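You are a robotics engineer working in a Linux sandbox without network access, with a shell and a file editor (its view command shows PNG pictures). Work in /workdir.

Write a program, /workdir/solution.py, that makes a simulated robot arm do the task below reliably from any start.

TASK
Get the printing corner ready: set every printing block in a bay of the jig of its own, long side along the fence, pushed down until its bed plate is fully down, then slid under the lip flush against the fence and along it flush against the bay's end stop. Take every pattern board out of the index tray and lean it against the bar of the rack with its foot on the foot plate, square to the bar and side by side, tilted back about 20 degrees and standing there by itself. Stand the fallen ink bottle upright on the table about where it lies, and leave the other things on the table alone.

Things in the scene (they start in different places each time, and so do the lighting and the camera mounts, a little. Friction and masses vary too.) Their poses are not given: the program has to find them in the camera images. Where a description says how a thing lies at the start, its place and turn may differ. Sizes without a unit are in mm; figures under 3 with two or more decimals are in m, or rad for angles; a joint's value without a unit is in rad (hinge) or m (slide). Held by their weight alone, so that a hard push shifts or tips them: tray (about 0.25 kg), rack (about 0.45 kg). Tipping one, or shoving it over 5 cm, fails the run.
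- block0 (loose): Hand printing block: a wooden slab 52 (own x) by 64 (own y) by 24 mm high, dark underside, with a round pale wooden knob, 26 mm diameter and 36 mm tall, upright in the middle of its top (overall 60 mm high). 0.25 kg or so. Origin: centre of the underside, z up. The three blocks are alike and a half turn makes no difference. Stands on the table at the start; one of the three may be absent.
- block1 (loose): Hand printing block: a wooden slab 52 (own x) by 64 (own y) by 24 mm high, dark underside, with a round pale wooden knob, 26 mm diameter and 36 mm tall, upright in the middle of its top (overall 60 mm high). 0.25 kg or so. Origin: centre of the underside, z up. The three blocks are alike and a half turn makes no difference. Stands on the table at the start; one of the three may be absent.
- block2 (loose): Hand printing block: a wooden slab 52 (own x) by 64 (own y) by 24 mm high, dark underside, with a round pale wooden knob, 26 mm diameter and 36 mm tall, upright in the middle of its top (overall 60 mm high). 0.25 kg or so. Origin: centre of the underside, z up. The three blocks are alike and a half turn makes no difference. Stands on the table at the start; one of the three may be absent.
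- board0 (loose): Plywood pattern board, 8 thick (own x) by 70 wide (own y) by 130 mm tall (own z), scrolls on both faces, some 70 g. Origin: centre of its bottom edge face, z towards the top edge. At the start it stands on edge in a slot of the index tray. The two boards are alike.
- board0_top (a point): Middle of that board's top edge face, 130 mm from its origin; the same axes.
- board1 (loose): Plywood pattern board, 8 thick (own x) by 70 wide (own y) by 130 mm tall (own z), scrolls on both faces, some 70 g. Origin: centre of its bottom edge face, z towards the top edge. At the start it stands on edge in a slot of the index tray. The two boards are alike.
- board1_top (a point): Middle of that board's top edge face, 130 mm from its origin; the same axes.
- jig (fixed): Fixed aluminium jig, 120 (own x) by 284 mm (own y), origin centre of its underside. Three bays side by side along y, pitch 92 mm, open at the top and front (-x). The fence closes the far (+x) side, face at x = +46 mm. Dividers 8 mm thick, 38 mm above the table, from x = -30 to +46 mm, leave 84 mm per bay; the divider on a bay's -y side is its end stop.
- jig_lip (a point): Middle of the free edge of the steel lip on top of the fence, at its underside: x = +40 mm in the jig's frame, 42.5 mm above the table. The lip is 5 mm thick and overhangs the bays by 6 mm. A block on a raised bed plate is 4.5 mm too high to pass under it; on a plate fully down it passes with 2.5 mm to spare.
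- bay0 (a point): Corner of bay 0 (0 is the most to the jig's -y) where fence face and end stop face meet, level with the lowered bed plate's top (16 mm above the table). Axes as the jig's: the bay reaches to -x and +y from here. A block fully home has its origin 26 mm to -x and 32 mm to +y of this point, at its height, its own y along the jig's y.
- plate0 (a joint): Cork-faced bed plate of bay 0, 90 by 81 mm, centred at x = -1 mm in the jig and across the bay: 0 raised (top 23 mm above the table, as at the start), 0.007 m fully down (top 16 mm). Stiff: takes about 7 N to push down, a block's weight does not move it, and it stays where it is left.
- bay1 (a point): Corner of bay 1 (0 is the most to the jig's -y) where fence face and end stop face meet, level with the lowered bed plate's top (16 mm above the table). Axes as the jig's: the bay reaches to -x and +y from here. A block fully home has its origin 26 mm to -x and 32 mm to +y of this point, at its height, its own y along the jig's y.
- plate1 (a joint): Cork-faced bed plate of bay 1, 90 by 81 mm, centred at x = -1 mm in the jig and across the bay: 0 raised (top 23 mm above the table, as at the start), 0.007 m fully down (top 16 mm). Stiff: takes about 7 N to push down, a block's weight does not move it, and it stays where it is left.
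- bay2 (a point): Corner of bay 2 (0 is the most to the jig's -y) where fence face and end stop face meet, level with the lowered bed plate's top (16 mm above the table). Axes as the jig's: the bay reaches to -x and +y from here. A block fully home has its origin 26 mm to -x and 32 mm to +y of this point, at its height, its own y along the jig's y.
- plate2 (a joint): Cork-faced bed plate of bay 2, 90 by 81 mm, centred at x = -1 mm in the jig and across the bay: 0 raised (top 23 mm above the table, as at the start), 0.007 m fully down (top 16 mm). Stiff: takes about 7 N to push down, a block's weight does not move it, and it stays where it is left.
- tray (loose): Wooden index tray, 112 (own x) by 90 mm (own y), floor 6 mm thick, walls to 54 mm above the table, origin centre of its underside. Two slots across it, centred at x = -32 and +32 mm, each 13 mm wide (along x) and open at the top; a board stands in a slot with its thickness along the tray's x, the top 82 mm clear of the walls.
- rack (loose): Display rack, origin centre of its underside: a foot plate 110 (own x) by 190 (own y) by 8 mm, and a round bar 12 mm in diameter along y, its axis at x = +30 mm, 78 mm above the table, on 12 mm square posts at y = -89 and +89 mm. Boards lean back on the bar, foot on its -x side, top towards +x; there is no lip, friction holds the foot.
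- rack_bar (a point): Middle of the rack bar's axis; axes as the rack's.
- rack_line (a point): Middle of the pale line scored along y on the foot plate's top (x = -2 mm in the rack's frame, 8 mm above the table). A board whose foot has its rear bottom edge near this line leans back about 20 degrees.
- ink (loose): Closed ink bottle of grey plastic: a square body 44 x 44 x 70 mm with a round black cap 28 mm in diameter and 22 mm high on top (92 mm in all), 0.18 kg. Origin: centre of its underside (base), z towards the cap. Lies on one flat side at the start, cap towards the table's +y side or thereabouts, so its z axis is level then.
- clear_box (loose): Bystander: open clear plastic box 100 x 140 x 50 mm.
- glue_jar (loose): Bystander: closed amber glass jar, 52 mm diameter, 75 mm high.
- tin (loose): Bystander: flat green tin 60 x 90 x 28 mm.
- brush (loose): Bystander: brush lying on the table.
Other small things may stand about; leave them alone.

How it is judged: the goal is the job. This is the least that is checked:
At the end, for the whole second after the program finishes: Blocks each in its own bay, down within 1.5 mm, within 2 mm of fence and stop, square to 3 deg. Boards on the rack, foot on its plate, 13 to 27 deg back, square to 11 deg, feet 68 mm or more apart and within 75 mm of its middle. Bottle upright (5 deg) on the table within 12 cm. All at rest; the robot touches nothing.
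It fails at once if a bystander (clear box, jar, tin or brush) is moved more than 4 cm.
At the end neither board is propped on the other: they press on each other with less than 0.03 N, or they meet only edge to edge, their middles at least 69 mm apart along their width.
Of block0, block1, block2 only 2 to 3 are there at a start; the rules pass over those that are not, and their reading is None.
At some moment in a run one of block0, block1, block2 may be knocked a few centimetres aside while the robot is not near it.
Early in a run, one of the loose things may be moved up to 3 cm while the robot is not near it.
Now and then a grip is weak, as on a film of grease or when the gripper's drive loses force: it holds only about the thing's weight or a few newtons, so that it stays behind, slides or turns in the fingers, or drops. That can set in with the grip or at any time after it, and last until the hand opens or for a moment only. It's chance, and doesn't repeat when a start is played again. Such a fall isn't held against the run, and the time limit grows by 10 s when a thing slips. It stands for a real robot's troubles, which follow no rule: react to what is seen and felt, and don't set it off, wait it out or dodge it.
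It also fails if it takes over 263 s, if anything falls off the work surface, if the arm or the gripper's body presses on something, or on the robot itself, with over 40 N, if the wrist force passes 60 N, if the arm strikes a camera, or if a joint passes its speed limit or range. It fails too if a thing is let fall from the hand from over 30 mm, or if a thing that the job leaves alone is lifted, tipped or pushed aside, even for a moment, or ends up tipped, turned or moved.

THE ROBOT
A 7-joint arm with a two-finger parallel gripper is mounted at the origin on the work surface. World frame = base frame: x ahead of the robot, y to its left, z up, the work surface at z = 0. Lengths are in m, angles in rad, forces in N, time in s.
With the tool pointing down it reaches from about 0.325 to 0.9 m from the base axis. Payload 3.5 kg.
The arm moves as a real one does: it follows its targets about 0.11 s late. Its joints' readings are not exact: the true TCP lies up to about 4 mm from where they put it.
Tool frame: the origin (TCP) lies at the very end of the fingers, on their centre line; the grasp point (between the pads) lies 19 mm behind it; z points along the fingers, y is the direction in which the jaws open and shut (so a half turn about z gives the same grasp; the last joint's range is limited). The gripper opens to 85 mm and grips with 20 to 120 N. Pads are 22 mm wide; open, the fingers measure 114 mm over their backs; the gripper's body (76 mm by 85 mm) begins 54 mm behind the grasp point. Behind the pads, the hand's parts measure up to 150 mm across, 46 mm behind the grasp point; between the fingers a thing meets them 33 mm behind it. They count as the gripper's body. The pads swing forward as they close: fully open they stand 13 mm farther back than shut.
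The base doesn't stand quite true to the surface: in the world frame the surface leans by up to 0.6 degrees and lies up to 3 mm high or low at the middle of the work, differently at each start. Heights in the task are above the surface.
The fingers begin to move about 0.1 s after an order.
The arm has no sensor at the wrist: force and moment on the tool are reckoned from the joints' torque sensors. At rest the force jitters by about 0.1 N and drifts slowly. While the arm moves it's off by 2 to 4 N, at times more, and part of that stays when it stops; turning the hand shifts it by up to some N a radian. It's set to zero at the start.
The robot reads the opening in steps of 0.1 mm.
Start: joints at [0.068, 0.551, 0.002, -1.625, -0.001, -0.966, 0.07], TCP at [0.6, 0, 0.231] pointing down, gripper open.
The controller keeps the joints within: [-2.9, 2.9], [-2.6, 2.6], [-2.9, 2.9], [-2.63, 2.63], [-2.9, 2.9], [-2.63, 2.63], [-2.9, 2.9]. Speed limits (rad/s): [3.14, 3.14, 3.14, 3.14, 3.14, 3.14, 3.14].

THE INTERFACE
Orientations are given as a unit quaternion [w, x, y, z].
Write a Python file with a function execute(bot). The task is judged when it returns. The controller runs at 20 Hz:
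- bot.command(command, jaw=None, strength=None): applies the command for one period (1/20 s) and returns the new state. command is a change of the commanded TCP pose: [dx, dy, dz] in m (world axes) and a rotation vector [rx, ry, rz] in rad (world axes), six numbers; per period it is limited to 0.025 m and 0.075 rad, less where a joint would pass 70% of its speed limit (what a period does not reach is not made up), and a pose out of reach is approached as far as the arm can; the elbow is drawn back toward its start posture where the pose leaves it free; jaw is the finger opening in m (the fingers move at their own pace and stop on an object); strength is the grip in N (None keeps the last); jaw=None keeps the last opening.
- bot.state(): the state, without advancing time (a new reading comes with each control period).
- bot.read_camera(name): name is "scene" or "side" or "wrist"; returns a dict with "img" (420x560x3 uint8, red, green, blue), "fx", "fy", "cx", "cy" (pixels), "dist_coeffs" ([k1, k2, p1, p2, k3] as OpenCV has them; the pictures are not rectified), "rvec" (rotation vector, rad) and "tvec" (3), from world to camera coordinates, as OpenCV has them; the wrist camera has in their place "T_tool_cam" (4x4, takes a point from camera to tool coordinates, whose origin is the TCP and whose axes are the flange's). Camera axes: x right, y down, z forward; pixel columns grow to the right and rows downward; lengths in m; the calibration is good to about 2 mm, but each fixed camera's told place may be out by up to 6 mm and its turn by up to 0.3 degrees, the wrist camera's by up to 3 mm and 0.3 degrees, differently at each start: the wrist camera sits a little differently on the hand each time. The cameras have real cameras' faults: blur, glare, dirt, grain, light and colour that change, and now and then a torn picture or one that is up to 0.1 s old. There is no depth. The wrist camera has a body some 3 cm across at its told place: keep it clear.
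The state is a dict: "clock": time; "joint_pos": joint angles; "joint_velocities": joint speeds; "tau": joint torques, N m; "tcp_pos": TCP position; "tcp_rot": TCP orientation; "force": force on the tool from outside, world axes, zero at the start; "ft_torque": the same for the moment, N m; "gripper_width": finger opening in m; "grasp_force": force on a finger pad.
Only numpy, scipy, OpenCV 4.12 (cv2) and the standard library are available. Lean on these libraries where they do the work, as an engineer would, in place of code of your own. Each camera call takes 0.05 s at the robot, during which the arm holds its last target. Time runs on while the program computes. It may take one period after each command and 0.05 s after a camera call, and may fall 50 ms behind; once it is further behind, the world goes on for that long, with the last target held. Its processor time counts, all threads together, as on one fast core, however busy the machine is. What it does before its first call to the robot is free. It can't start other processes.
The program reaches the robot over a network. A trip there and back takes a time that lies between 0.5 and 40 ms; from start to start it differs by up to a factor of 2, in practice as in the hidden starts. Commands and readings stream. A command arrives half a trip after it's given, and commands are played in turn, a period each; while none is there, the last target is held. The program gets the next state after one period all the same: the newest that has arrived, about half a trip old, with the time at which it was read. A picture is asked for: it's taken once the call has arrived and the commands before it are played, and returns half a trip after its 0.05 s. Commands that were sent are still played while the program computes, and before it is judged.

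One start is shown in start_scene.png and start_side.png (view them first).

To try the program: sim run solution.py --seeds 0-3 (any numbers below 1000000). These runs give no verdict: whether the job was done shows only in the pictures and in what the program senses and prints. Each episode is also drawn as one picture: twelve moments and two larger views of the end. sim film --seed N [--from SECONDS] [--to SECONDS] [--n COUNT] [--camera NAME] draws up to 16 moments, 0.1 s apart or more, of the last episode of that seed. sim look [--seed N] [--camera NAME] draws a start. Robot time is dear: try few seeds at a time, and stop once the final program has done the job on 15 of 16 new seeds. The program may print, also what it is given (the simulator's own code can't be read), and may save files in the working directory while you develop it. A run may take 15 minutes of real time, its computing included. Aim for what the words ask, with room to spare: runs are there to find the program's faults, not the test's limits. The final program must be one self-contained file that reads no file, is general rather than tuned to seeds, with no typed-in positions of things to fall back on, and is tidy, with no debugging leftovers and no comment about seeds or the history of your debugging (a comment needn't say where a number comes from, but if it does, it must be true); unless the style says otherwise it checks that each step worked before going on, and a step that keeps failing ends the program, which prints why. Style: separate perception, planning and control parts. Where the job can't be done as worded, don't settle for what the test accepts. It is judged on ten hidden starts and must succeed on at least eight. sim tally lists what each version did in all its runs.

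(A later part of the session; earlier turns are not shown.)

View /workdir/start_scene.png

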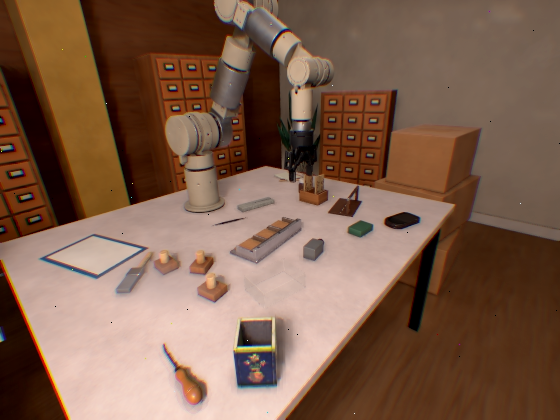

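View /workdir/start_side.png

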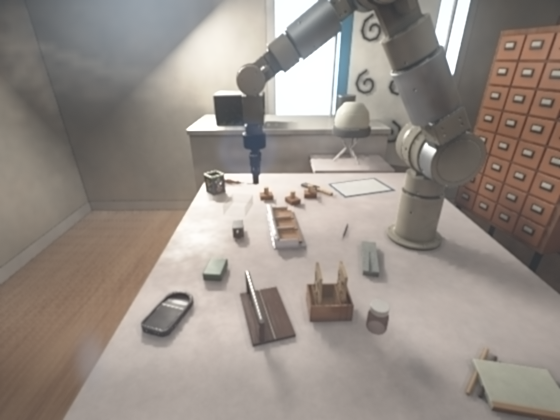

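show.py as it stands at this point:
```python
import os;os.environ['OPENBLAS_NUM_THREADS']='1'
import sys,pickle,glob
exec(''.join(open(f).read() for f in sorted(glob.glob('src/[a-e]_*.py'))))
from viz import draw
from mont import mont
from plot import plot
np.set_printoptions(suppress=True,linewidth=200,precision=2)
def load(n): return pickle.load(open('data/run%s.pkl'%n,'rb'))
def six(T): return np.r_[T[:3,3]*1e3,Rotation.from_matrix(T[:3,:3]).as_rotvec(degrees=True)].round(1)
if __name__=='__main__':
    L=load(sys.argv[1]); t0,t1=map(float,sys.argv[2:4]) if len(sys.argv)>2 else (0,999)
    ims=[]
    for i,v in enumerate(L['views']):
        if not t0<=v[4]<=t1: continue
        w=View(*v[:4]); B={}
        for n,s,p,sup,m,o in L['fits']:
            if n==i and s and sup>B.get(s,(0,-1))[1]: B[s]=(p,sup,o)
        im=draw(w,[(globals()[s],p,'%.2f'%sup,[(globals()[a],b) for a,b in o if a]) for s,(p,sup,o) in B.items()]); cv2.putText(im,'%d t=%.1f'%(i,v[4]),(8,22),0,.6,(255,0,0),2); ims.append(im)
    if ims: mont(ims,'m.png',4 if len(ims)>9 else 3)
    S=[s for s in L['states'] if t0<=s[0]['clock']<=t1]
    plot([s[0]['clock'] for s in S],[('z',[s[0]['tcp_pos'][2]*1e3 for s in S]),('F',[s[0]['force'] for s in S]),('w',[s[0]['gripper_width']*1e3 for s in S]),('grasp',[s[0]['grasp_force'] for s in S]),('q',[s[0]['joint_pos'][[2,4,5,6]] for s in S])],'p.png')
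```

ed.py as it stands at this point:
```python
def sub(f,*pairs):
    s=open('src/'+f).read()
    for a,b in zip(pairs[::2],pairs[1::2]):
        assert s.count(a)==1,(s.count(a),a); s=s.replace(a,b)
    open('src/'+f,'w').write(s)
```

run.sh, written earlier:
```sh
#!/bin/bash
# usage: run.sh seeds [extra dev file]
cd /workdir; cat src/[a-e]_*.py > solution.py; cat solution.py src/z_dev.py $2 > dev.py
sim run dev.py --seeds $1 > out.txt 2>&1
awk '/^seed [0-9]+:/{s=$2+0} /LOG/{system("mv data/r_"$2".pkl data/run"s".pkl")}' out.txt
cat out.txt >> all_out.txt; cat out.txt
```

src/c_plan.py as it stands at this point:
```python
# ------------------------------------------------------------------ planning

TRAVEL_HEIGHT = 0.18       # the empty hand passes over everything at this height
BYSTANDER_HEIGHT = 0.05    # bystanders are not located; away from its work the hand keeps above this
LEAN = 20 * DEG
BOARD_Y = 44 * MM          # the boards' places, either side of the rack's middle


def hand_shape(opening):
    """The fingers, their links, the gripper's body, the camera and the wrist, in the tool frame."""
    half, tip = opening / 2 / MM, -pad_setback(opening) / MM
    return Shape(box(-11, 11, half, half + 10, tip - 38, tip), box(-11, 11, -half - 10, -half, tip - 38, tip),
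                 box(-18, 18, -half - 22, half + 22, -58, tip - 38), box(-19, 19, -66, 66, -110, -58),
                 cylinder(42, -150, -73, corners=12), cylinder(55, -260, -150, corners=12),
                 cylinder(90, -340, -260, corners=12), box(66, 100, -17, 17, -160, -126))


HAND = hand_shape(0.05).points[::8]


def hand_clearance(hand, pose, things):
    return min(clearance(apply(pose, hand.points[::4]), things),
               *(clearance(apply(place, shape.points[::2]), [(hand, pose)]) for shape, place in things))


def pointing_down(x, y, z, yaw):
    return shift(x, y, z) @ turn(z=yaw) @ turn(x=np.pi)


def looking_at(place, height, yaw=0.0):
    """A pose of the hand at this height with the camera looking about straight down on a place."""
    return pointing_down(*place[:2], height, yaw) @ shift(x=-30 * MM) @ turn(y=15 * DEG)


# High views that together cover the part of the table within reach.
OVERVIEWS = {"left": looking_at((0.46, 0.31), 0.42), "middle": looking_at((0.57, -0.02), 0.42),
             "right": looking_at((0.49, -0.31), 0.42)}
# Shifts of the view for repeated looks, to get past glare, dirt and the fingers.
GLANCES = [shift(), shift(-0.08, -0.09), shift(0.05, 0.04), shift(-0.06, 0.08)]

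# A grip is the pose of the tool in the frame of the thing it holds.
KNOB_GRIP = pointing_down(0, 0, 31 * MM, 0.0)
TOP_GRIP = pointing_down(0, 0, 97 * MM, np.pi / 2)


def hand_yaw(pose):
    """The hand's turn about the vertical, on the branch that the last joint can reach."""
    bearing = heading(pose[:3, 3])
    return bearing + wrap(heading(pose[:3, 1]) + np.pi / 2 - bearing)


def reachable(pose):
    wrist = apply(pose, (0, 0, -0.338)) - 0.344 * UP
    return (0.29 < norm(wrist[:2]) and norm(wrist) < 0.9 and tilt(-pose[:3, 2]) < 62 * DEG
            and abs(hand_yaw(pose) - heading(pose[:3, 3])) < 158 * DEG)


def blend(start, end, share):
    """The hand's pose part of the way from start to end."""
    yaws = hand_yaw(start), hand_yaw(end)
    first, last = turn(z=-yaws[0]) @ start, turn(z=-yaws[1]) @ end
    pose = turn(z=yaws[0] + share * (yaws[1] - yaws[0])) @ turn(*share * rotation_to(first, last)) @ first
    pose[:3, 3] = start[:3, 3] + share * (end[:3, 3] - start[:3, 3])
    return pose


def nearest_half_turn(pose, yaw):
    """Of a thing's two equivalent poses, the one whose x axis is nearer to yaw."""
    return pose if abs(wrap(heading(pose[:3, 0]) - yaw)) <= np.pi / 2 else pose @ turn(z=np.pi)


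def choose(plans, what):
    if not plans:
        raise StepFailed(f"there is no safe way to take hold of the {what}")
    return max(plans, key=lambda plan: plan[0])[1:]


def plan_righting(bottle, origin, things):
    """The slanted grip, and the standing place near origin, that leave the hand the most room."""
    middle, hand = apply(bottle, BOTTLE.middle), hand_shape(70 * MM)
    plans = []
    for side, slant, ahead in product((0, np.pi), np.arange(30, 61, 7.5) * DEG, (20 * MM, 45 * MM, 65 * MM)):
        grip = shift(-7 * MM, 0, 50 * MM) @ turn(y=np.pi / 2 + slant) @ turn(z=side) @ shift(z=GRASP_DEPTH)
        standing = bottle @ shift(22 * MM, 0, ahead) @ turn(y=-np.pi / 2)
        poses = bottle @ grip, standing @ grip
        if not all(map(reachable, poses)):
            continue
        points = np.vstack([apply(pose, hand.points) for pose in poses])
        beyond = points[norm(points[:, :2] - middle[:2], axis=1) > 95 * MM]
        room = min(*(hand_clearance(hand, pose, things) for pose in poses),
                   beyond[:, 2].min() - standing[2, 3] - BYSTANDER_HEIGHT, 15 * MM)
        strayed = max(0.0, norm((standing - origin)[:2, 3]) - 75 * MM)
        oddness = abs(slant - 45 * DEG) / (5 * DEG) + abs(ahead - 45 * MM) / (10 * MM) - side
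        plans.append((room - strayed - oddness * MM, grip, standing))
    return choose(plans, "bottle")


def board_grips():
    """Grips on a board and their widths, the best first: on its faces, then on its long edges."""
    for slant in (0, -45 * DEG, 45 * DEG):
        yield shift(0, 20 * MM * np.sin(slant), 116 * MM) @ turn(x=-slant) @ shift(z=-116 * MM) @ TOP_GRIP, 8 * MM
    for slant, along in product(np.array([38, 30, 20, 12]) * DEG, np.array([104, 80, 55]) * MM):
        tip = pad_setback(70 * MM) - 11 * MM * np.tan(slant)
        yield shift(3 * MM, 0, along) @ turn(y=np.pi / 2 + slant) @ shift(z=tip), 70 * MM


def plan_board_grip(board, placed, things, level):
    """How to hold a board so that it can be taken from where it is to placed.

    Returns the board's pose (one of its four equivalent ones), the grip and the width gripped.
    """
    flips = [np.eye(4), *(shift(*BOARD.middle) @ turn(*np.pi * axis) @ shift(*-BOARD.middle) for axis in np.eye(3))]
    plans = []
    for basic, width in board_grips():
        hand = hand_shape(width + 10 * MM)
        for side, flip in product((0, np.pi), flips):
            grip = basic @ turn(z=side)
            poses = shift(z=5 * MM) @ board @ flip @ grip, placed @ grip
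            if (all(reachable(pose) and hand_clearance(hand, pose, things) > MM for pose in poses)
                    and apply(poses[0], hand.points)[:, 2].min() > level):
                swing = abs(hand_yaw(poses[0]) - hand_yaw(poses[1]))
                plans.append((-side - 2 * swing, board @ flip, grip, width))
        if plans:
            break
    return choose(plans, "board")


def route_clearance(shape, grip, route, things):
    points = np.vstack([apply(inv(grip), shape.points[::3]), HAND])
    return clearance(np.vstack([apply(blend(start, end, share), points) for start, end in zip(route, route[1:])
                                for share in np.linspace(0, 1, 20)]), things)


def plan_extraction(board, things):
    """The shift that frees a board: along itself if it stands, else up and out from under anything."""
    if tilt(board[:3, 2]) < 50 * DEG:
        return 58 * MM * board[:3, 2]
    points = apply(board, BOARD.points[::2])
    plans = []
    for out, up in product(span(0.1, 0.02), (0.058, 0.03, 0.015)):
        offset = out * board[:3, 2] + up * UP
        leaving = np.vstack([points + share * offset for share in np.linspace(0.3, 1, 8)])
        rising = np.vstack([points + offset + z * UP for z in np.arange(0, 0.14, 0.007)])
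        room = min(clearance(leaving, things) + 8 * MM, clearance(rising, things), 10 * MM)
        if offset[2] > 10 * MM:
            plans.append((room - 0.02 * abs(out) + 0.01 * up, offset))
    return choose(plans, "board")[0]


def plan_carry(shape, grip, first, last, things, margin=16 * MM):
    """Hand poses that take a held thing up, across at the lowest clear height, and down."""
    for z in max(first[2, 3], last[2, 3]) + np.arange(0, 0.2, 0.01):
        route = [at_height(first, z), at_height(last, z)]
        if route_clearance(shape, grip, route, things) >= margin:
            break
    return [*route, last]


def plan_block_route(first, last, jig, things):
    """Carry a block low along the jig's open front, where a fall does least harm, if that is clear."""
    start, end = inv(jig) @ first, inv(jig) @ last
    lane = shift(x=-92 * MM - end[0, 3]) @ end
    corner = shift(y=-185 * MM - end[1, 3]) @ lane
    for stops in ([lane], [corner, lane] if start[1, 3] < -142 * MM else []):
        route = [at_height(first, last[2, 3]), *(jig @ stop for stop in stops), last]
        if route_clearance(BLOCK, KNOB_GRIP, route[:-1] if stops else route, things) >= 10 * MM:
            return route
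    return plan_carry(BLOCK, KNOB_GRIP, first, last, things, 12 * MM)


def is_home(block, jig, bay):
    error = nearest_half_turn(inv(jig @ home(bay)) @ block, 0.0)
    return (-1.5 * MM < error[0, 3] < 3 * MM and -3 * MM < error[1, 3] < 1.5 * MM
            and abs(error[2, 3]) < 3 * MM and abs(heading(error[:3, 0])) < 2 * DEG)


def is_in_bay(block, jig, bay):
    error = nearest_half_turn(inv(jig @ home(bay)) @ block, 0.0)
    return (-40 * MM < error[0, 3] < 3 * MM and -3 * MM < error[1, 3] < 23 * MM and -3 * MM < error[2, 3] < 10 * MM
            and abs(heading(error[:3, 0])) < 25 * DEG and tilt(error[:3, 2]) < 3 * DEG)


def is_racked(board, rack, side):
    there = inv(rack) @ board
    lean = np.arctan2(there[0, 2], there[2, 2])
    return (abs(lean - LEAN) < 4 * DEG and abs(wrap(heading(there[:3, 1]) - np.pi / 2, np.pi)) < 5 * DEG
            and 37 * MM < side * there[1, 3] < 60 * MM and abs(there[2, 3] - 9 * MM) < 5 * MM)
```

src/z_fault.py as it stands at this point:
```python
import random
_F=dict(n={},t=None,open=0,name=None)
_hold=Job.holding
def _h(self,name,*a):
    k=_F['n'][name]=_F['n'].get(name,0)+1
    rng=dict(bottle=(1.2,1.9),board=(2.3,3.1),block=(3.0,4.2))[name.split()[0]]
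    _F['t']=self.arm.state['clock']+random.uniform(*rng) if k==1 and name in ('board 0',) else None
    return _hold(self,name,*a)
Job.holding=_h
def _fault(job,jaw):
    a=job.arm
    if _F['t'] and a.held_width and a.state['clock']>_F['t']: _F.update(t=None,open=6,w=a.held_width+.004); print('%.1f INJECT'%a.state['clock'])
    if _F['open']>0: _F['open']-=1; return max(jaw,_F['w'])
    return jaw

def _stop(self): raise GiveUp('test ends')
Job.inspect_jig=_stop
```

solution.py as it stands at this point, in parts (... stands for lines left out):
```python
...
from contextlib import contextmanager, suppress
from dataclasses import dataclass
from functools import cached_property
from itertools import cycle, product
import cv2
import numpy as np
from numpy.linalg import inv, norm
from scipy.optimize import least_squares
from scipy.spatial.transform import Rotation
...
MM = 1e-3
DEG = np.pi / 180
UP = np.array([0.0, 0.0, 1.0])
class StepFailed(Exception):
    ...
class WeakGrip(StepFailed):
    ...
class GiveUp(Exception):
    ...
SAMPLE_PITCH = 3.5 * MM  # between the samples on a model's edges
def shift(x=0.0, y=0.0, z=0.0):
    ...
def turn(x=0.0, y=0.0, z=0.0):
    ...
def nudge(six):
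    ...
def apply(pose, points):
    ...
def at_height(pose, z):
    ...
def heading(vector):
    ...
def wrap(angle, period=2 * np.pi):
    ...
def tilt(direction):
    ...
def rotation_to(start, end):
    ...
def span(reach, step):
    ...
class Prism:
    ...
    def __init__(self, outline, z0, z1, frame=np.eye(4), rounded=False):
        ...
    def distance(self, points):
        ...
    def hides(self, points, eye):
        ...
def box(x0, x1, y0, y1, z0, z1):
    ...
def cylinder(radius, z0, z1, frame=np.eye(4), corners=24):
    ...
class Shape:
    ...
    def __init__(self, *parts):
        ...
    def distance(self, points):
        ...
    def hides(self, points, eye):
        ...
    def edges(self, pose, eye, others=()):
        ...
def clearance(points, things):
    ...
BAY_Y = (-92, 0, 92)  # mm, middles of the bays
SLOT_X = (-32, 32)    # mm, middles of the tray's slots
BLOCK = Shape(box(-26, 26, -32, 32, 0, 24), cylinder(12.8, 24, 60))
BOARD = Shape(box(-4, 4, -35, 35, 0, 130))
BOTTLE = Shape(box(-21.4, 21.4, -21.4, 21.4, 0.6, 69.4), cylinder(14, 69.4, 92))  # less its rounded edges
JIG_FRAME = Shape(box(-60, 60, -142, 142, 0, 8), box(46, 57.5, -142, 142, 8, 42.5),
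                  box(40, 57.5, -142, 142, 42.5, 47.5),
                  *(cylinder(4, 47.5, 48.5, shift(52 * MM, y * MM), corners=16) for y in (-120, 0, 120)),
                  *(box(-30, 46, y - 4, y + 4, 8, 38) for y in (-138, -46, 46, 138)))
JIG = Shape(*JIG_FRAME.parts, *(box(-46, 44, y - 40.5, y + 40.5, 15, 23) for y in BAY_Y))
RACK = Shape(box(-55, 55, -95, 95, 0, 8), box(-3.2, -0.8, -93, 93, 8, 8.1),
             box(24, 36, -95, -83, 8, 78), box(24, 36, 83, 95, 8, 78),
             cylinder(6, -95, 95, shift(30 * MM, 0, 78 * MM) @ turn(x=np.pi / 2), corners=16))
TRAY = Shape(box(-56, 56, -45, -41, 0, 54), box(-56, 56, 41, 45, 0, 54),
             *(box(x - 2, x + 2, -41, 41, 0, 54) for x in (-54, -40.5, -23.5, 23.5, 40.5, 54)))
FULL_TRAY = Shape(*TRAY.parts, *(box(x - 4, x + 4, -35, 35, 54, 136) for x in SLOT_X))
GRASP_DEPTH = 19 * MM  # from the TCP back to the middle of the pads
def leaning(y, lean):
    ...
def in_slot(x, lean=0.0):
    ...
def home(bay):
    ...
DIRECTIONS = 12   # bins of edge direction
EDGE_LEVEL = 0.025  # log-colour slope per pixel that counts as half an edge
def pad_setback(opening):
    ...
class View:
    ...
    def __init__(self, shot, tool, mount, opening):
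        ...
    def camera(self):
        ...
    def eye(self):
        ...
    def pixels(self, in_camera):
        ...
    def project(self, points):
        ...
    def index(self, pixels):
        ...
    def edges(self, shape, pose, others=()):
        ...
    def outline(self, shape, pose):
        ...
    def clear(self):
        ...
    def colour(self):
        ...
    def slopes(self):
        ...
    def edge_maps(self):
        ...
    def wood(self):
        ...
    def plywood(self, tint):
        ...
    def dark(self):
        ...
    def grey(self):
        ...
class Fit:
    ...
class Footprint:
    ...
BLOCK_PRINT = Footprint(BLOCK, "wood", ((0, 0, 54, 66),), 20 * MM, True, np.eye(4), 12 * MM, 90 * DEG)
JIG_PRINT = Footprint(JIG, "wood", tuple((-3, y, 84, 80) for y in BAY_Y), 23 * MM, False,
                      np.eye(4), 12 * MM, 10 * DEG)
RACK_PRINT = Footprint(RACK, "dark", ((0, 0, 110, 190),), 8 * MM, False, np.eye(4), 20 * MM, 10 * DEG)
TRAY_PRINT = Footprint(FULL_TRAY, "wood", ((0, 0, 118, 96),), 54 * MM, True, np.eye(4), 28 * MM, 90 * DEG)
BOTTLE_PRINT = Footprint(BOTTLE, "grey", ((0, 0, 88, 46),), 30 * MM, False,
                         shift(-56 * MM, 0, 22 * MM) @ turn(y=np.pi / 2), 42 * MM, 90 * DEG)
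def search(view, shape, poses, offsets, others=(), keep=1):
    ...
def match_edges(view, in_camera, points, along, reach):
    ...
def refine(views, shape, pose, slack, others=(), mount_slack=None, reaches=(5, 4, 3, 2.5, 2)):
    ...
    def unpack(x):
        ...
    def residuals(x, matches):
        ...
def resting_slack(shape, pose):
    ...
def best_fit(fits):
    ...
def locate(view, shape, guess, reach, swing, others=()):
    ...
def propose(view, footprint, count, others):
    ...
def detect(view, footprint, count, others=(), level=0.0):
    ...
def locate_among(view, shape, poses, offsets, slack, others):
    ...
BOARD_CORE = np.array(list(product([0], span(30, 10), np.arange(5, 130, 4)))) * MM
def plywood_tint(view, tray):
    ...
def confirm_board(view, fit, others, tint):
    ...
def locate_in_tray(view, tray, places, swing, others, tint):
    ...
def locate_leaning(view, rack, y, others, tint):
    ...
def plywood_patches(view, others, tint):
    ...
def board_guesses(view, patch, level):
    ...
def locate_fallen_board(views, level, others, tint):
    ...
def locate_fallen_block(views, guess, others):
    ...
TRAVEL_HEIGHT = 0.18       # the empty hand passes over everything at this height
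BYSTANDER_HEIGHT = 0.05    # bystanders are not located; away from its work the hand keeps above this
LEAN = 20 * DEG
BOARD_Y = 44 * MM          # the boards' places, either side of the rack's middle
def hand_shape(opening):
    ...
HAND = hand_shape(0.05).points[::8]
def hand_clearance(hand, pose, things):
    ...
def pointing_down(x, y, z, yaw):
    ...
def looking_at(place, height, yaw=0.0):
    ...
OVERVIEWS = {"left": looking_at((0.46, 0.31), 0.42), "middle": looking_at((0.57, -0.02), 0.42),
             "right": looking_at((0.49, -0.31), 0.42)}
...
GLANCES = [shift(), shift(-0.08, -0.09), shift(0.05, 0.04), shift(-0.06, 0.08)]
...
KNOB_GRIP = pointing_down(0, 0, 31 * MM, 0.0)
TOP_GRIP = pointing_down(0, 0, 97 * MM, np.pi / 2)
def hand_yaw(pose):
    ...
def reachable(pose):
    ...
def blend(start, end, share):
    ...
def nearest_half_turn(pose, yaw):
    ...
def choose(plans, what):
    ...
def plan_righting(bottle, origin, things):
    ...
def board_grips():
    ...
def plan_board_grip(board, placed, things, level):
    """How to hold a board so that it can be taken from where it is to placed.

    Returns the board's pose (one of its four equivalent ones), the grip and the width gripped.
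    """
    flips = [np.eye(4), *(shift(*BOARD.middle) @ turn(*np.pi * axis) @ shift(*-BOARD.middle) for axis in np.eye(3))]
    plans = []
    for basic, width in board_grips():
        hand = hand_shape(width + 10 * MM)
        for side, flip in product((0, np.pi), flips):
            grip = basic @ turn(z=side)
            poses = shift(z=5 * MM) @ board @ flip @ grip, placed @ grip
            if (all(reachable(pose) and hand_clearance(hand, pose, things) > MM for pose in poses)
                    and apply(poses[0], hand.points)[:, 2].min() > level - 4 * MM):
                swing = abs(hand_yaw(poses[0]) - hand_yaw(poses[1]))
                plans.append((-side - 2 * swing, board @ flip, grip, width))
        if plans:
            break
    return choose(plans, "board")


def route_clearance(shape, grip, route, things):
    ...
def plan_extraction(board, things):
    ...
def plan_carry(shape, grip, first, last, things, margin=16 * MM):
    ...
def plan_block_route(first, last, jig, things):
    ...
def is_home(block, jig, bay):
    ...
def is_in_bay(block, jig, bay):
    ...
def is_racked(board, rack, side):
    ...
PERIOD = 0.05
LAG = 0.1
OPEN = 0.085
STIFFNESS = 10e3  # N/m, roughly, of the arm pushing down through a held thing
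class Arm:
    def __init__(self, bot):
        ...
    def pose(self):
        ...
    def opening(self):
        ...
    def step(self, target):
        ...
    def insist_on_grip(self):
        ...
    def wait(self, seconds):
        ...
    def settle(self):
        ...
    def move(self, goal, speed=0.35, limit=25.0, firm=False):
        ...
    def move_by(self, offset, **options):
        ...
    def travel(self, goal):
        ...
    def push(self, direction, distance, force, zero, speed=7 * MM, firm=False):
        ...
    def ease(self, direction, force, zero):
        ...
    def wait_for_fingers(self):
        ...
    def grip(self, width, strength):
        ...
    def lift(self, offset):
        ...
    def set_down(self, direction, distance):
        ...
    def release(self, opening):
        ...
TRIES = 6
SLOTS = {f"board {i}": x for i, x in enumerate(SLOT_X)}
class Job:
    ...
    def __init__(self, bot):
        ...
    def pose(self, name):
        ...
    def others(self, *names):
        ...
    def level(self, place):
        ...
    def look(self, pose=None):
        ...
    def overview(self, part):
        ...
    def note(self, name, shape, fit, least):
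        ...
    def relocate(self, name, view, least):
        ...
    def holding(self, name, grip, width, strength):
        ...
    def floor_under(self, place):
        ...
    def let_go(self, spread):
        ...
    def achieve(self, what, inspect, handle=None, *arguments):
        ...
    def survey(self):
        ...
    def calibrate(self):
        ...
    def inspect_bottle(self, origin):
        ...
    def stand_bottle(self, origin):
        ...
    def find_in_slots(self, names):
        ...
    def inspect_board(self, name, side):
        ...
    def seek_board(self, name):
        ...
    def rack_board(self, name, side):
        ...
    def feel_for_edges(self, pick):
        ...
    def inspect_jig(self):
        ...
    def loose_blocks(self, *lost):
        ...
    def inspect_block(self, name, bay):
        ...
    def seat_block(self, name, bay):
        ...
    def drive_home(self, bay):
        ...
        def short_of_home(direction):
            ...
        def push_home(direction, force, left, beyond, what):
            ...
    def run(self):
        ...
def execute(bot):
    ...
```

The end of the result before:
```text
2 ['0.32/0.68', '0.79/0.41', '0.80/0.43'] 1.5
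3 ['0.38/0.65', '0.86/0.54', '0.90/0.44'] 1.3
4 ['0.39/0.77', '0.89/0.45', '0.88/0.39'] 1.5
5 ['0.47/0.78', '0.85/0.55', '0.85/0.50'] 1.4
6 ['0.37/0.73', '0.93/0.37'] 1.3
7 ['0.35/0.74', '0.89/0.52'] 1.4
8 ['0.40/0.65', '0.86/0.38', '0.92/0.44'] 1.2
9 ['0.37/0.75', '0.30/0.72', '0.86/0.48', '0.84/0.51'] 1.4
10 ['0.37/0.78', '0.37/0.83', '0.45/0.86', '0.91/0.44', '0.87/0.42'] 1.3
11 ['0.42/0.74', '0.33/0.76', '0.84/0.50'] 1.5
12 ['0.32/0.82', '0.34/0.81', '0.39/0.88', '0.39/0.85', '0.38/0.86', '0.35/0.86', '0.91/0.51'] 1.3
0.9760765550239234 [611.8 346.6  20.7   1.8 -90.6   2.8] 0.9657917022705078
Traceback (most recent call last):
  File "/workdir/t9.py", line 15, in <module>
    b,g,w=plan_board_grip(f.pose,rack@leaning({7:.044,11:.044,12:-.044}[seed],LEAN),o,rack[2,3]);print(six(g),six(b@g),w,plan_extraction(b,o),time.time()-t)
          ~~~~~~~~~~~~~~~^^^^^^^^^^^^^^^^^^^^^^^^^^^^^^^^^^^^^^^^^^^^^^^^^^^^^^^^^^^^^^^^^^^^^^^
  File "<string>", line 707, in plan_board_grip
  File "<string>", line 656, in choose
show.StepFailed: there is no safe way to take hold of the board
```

```bash
cd /workdir; cat > t10.py <<'E'
from show import *
import time
for seed,ns in ((7,(9,10)),(11,(13,14)),(12,(17,18))):
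    L=load(seed);V=[View(*L['views'][n][:4]) for n in ns];o=[(globals()[a],b) for a,b in [f for f in L['fits'] if f[0]==ns[0]][0][5]]
    rack=[p for s,p in o if s is RACK][0];t=time.time()
    f=locate_fallen_board(V,rack[2,3],o,{7:.005,11:.04,12:.04}[seed]);print(f.support,six(f.pose),time.time()-t)
    placed=rack@leaning({7:.044,11:.044,12:-.044}[seed],LEAN)@turn(y=-1.2*DEG)
    flips = [np.eye(4), *(shift(*BOARD.middle) @ turn(*np.pi * axis) @ shift(*-BOARD.middle) for axis in np.eye(3))]
    for g,w in list(board_grips())[3:]:
        h=hand_shape(w+.01)
        print([[(int(reachable(p)),round(hand_clearance(h,p,o)*1e3)) for p in [shift(z=.005)@f.pose@fl@g@turn(z=s) for fl in flips if (f.pose@fl)[2,0]<0]+[placed@g@turn(z=s)]] for s in (0,np.pi)])
    try:
        b,g,w=plan_board_grip(f.pose,placed,o,rack[2,3]);print(six(g),six(b@g),w,plan_extraction(b,o),time.time()-t)
    except StepFailed as e: print(e)
E
python3 t10.py
```

```text
0.9760765550239234 [611.8 346.6  20.7   1.8 -90.6   2.8] 1.363584041595459
[[(0, -7), (1, -22), (0, 30)], [(1, -7), (1, -22), (1, 30)]]
[[(0, -19), (1, -20), (0, 15)], [(1, -19), (0, -20), (1, 15)]]
[[(0, -24), (1, -2), (0, 5)], [(1, -24), (0, -4), (1, 5)]]
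[[(0, -13), (1, -12), (0, 25)], [(1, -13), (1, -12), (1, 25)]]
[[(0, -14), (1, 3), (0, 12)], [(1, -14), (0, -5), (1, 12)]]
[[(0, -14), (1, 7), (0, 6)], [(1, -14), (0, -3), (1, 6)]]
[[(0, -17), (1, 0), (0, 19)], [(1, -17), (1, -5), (1, 19)]]
[[(0, -10), (1, 11), (0, 9)], [(1, -10), (0, -5), (1, 9)]]
[[(0, 1), (1, 12), (0, 4)], [(1, 1), (0, 9), (1, 6)]]
[[(0, -14), (1, 3), (0, 14)], [(1, -14), (1, -14), (1, 14)]]
[[(0, -7), (1, 12), (0, 5)], [(1, -7), (0, 6), (1, 7)]]
[[(0, 11), (1, 12), (0, -16)], [(1, 11), (0, 12), (1, -16)]]
there is no safe way to take hold of the board
0.9795918367346939 [416.5 335.3   0.3  13.   86.1 -12.9] 0.8235304355621338
[[(1, -19), (1, -10), (0, 4)], [(1, -19), (1, -10), (1, 4)]]
[[(1, -22), (1, -10), (0, 5)], [(1, -22), (1, -10), (1, 5)]]
[[(1, -17), (1, -11), (0, 5)], [(1, -17), (1, -11), (1, 5)]]
[[(1, -19), (1, -6), (0, 4)], [(1, -19), (1, -6), (1, 4)]]
[[(1, -20), (1, -5), (0, 5)], [(1, -20), (1, -5), (1, 5)]]
[[(1, -3), (1, 0), (0, 5)], [(1, -3), (1, 0), (1, 5)]]
[[(1, -11), (1, -4), (0, 5)], [(1, -11), (1, -4), (1, 5)]]
[[(1, -10), (1, 3), (0, 5)], [(1, -10), (1, 3), (1, 5)]]
[[(1, 6), (1, 5), (0, 5)], [(1, 6), (1, 5), (1, 5)]]
[[(1, -9), (1, -2), (0, 5)], [(1, -9), (1, -2), (1, 5)]]
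[[(1, 0), (1, 8), (0, 5)], [(1, 0), (1, 8), (1, 5)]]
[[(1, 6), (1, 5), (0, 5)], [(1, 6), (1, 5), (1, 5)]]
[  6.5   0.   78.7 147.4   0.  103.2] [465.9 320.7  -3.3  22.8 155.3  -3.9] 0.07 [-0.02  0.01  0.06] 1.7551333904266357
0.9770642201834863 [413.9 320.4   8.5 -20.   82.4  27.9] 0.6522214412689209
[[(0, -24), (1, 1), (0, 3)], [(1, -24), (0, 0), (1, 3)]]
[[(0, -8), (1, -4), (0, 3)], [(1, -8), (0, -4), (1, 3)]]
[[(0, -5), (1, 4), (0, 3)], [(1, -5), (0, 3), (1, 3)]]
[[(0, -11), (1, 0), (0, 3)], [(1, -11), (0, 0), (1, 3)]]
[[(0, 1), (1, -1), (0, 3)], [(1, 1), (0, -2), (1, 3)]]
[[(0, 7), (1, 9), (0, 3)], [(1, -7), (0, 9), (1, 3)]]
[[(0, 5), (1, -1), (0, 3)], [(1, 5), (0, -1), (1, 3)]]
[[(0, 11), (1, 4), (0, 3)], [(1, -7), (0, 4), (1, 3)]]
[[(0, 7), (1, 9), (0, 3)], [(1, -5), (0, 9), (1, 3)]]
[[(0, 11), (1, -1), (0, 3)], [(1, 1), (0, -1), (1, 3)]]
[[(0, 11), (1, 9), (0, 3)], [(1, -4), (0, 9), (1, 3)]]
[[(0, 7), (1, 8), (0, 3)], [(1, 7), (0, 8), (1, 3)]]
[  6.5   0.  102.7 147.4   0.  103.2] [502.1 373.3  13.2 171.6  48.5 -22.2] 0.07 [0.   0.   0.06] 1.5466067790985107
```

```bash
cd /workdir; python3 - <<'E'
from ed import sub
sub('c_plan.py','< 150 * DEG','< 158 * DEG','.min() > level):','.min() > level - 4 * MM):')
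sub('z_fault.py',"board=(2.3,3.1)","board=(2.5,3.3)")
E
time ./run.sh 11-14 src/z_fault.py | grep -v -e ' rack 0' -e ' tray 0' | cut -c1-130
```

```text
seed 11: ran (78.9 s, 8.03 s of it while the program computed)
  peaks (forces smoothed over 0.04 s; joint_speed as a share of its limit): {'wrist_N': 10.44, 'joint_speed': 0.44}
  printed:
    LOG e38614
      1.7 jig 0.90 [ 438.2 -127.4   -0.5] [-0.  -0.2 -8.8]
      4.4 bottle 0.91 [674.3 -47.3  22. ] [-44.7  81.7  44.3]
     16.3 bottle 0.73 [676.4 -44.1  20.8] [-45.1  81.6  44.9]
           plan bottle 0.0125 [-60.   0. 180.]
           set_down True 17.4 of 26.0 
     31.5 bottle 0.88 [709.8  11.   -1.3] [ -0.3  -0.2 -32.7]
           plan board -0.1161 
           set_down True 30.7 of 40.0 
     50.4 board 1 0.93 [521.5 150.5   4.5] [-1.4 20.1  4. ]
     50.4    RACKED True 0.00 [ -6.3 -46.7   8.7] [-0.5 20.4 -0.2]
           plan board -0.1262 
    58.5 INJECT
    59 s, board 0: it slipped out of the fingers
     61.8 board 0 0.97 [528.2 234.8   4.4] [-0.5 10.2  4.4]
     61.8    RACKED False 0.00 [ 6.8 37.1  9. ] [ 0.1 10.6  0.2]
           plan board -0.0084 
           set_down True 31.0 of 40.0 
     77.4 board 0 0.88 [516.6 240.6   5.3] [-0.9 19.6  4.3]
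     77.4    RACKED True 0.00 [-6.1 43.6 10.2] [ 0.3 19.8  0.5]
    Stopped: test ends.
seed 12: ran (188.57 s, 15.28 s of it while the program computed)
  peaks (forces smoothed over 0.04 s; joint_speed as a share of its limit): {'wrist_N': 41.67, 'joint_speed': 0.7}
  printed:
    LOG 58cb5f
      1.7 jig 0.88 [ 499.8 -113.     1.1] [-0.1  0.  -6.2]
      4.4 bottle 0.88 [685.4   5.2  22. ] [-53.6  77.9  53.6]
     16.1 bottle 0.83 [682.2   3.2  23.4] [-53.5  78.   53.9]
           plan bottle 0.0123 [-60.   0. 180.]
           set_down True 16.6 of 26.0 
     30.9 bottle 0.91 [704.5  62.3   1.4] [ -0.3  -0.2 -21.4]
           plan board -0.9680 
           set_down True 34.7 of 40.0 
     49.9 board 1 0.99 [521.4 443.   10.8] [-2.6 19.4 12.9]
     49.9    RACKED True 0.00 [-5.5 43.8  9.6] [ 0.1 20.   0.2]
           plan board -0.9558 
    57.4 INJECT
    58 s, board 0: it slipped out of the fingers
     63.8 board 0 0.98 [554.1 331.4  19.3] [  1.1 -94.9  10.3]
     63.8    RACKED False 0.00 [  0.6 -72.5  16.9] [ -9.4 -93.9  -0. ]
           plan board -9.2086 
           plan board 0.0106 
           set_down False 0.0 of -9.8 
    75 s, board 0: the hand met something on its way
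     82.8 board 0 0.98 [554.  332.6  23.5] [ -1.6 -97.3   9.2]
     82.8    RACKED False 0.00 [  1.3 -71.1  21.4] [-12.4 -96.   -0.8]
           plan board -9.1181 
           plan board 0.0106 
    93 s, board 0: the fingers closed to 29.4 mm, not 70 mm
    101.3 board 0 0.97 [557.1 324.9  21.7] [ 13.9 -95.3  13.5]
    101.3    RACKED False 0.00 [  2.1 -79.2  19.7] [  3.1 -95.7   3.2]
           plan board -3.2786 
           plan board 0.0066 
           set_down True 33.4 of 40.0 
    128.2 board 0 0.99 [434.4 322.2  15.1] [-6.4 89.7 11.6]
    128.2    RACKED False 0.00 [-118.5  -53.8   14.5] [ 4.3 89.9  1.2]
           plan board -9.3568 
           plan board 0.0106 
           set_down True 30.5 of 40.0 
    156.9 board 0 0.99 [440.9 324.5  16.9] [-7.  91.2 11.5]
    156.9    RACKED False 0.00 [-111.9  -52.5   15.6] [ 4.  91.6  1.1]
           plan board -9.3600 
           plan board 0.0102 
           set_down True 35.1 of 40.0 
    186.5 board 0 0.98 [441.5 320.4  16.8] [-7.  90.8 12.7]
    186.5    RACKED False 0.00 [-113.   -56.3   14.8] [ 4.4 91.2  2.1]
    Stopped: board 0 keeps failing: the fingers closed to 29.4 mm, not 70 mm.
seed 13: ran (167.32 s, 16.14 s of it while the program computed)
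  peaks (forces smoothed over 0.04 s; joint_speed as a share of its limit): {'wrist_N': 32.58, 'joint_speed': 0.7}
  printed:
    LOG 7e64a2
      1.7 jig 0.89 [510.4 -96.4   0.7] [ 0.   0.  -4.6]
      4.3 bottle 0.93 [665.5 -22.4  22. ] [-52.   78.7  52.3]
     16.2 bottle 0.75 [662.7 -20.2  23.2] [-51.7  78.7  51.8]
           plan bottle 0.0122 [-60.   0. 180.]
           set_down True 8.4 of 15.2 WEAK
    26 s, the bottle: the grip went weak
     30.2 bottle 0.86 [684.1  31.6   1.3] [ -0.1   0.2 -23.9]
           plan board -0.4013 
    39.4 INJECT
    40 s, board 0: it slipped out of the fingers
     45.5 board 0 0.97 [531.3 255.8  21.7] [  4.3 -95.5   5.7]
     45.5    RACKED False 0.00 [10.3  2.9 19.3] [ -3.2 -95.7  -0.7]
           plan board -9.3355 
           plan board 0.0106 
           set_down True 34.4 of 40.0 
     75.3 board 0 0.97 [411.7 181.2   7.9] [-4.3 83.1  9.6]
     75.3    RACKED False 0.00 [-119.4  -53.     5.6] [ 1.8 82.9  2.2]
           plan board -3.1557 
           plan board 0.0106 
           set_down False 0.0 of -3.2 
    86 s, board 0: the hand met something on its way
     93.4 board 0 0.97 [410.9 177.5   7.7] [-2.4 83.2 12.1]
     93.4    RACKED False 0.00 [-120.4  -59.6    5.3] [ 2.4 82.9  6.2]
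           plan board -3.2391 
           plan board 0.0106 
           set_down True 31.3 of 40.0 
    120.2 board 0 0.97 [545.7 196.1  14.5] [ -0.3 -89.9   5.3]
    120.2    RACKED False 0.00 [ 17.  -59.8  12.2] [ -4.7 -89.9   1.2]
           plan board -3.2169 
           plan board 0.0102 
    130 s, board 0: the fingers closed to 65.6 mm, not 70 mm
    137.6 board 0 0.95 [415.8 188.9  14.2] [ 2.3 89.5  7.1]
    137.6    RACKED False 0.00 [-112.8  -54.5   11.6] [ 6.2 89.   2.7]
           plan board -3.2194 
           plan board 0.0102 
           set_down True 32.7 of 40.0 
    165.2 board 0 0.96 [547.  197.   14.8] [ -0.9 -90.5   5.3]
    165.2    RACKED False 0.00 [ 17.6 -59.2  12.2] [ -4.5 -90.5   2.1]
    Stopped: board 0 keeps failing: the fingers closed to 65.6 mm, not 70 mm.
seed 14: stopped at 72.43 s: the force at the wrist passed 60 N (72.43 s, 9.36 s of it while the program computed)
  peaks (forces smoothed over 0.04 s; joint_speed as a share of its limit): {'wrist_N': 60.22, 'joint_speed': 0.46}
  printed:
    LOG f46303
      1.7 jig 0.94 [551.7 -79.4   0.2] [0.  0.1 5.7]
      4.3 bottle 0.86 [665.5   4.   22. ] [-53.2  78.3  53.3]
     15.7 bottle 0.79 [664.4   3.5  22.4] [-52.8  78.3  53. ]
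           plan bottle 0.0032 [-60.   0. 180.]
           set_down True 7.0 of 12.0 WEAK
    25 s, the bottle: the grip went weak
     28.8 bottle 0.84 [676.6  37.5   0.5] [ -0.3   0.  -21.5]
           plan board -0.1786 
           set_down True 32.2 of 40.0 
     48.3 board 1 0.98 [615.1 160.6   8.6] [-2.5 19.8 12.3]
     48.3    RACKED True 0.00 [ -5.8 -45.3   8.5] [-0.1 20.2  0.1]
           plan board -0.1776 
    56.0 INJECT
    57 s, board 0: it slipped out of the fingers
     62.7 board 0 0.99 [490.5 230.3  10.6] [-2.9 86.8 11.5]
     62.7    RACKED False 0.00 [-113.3   49.5   11.1] [ 6.4 86.7  1.9]
           plan board -3.2379 
           plan board 0.0102 
seed 11 drawn, picture: /workdir/pics/film_33_11.png
seed 12 drawn, picture: /workdir/pics/film_33_12.png
seed 13 drawn, picture: /workdir/pics/film_33_13.png
seed 14 drawn, picture: /workdir/pics/film_33_14.png
4 run

real	3m54.128s
user	0m0.050s
sys	0m0.040s
```

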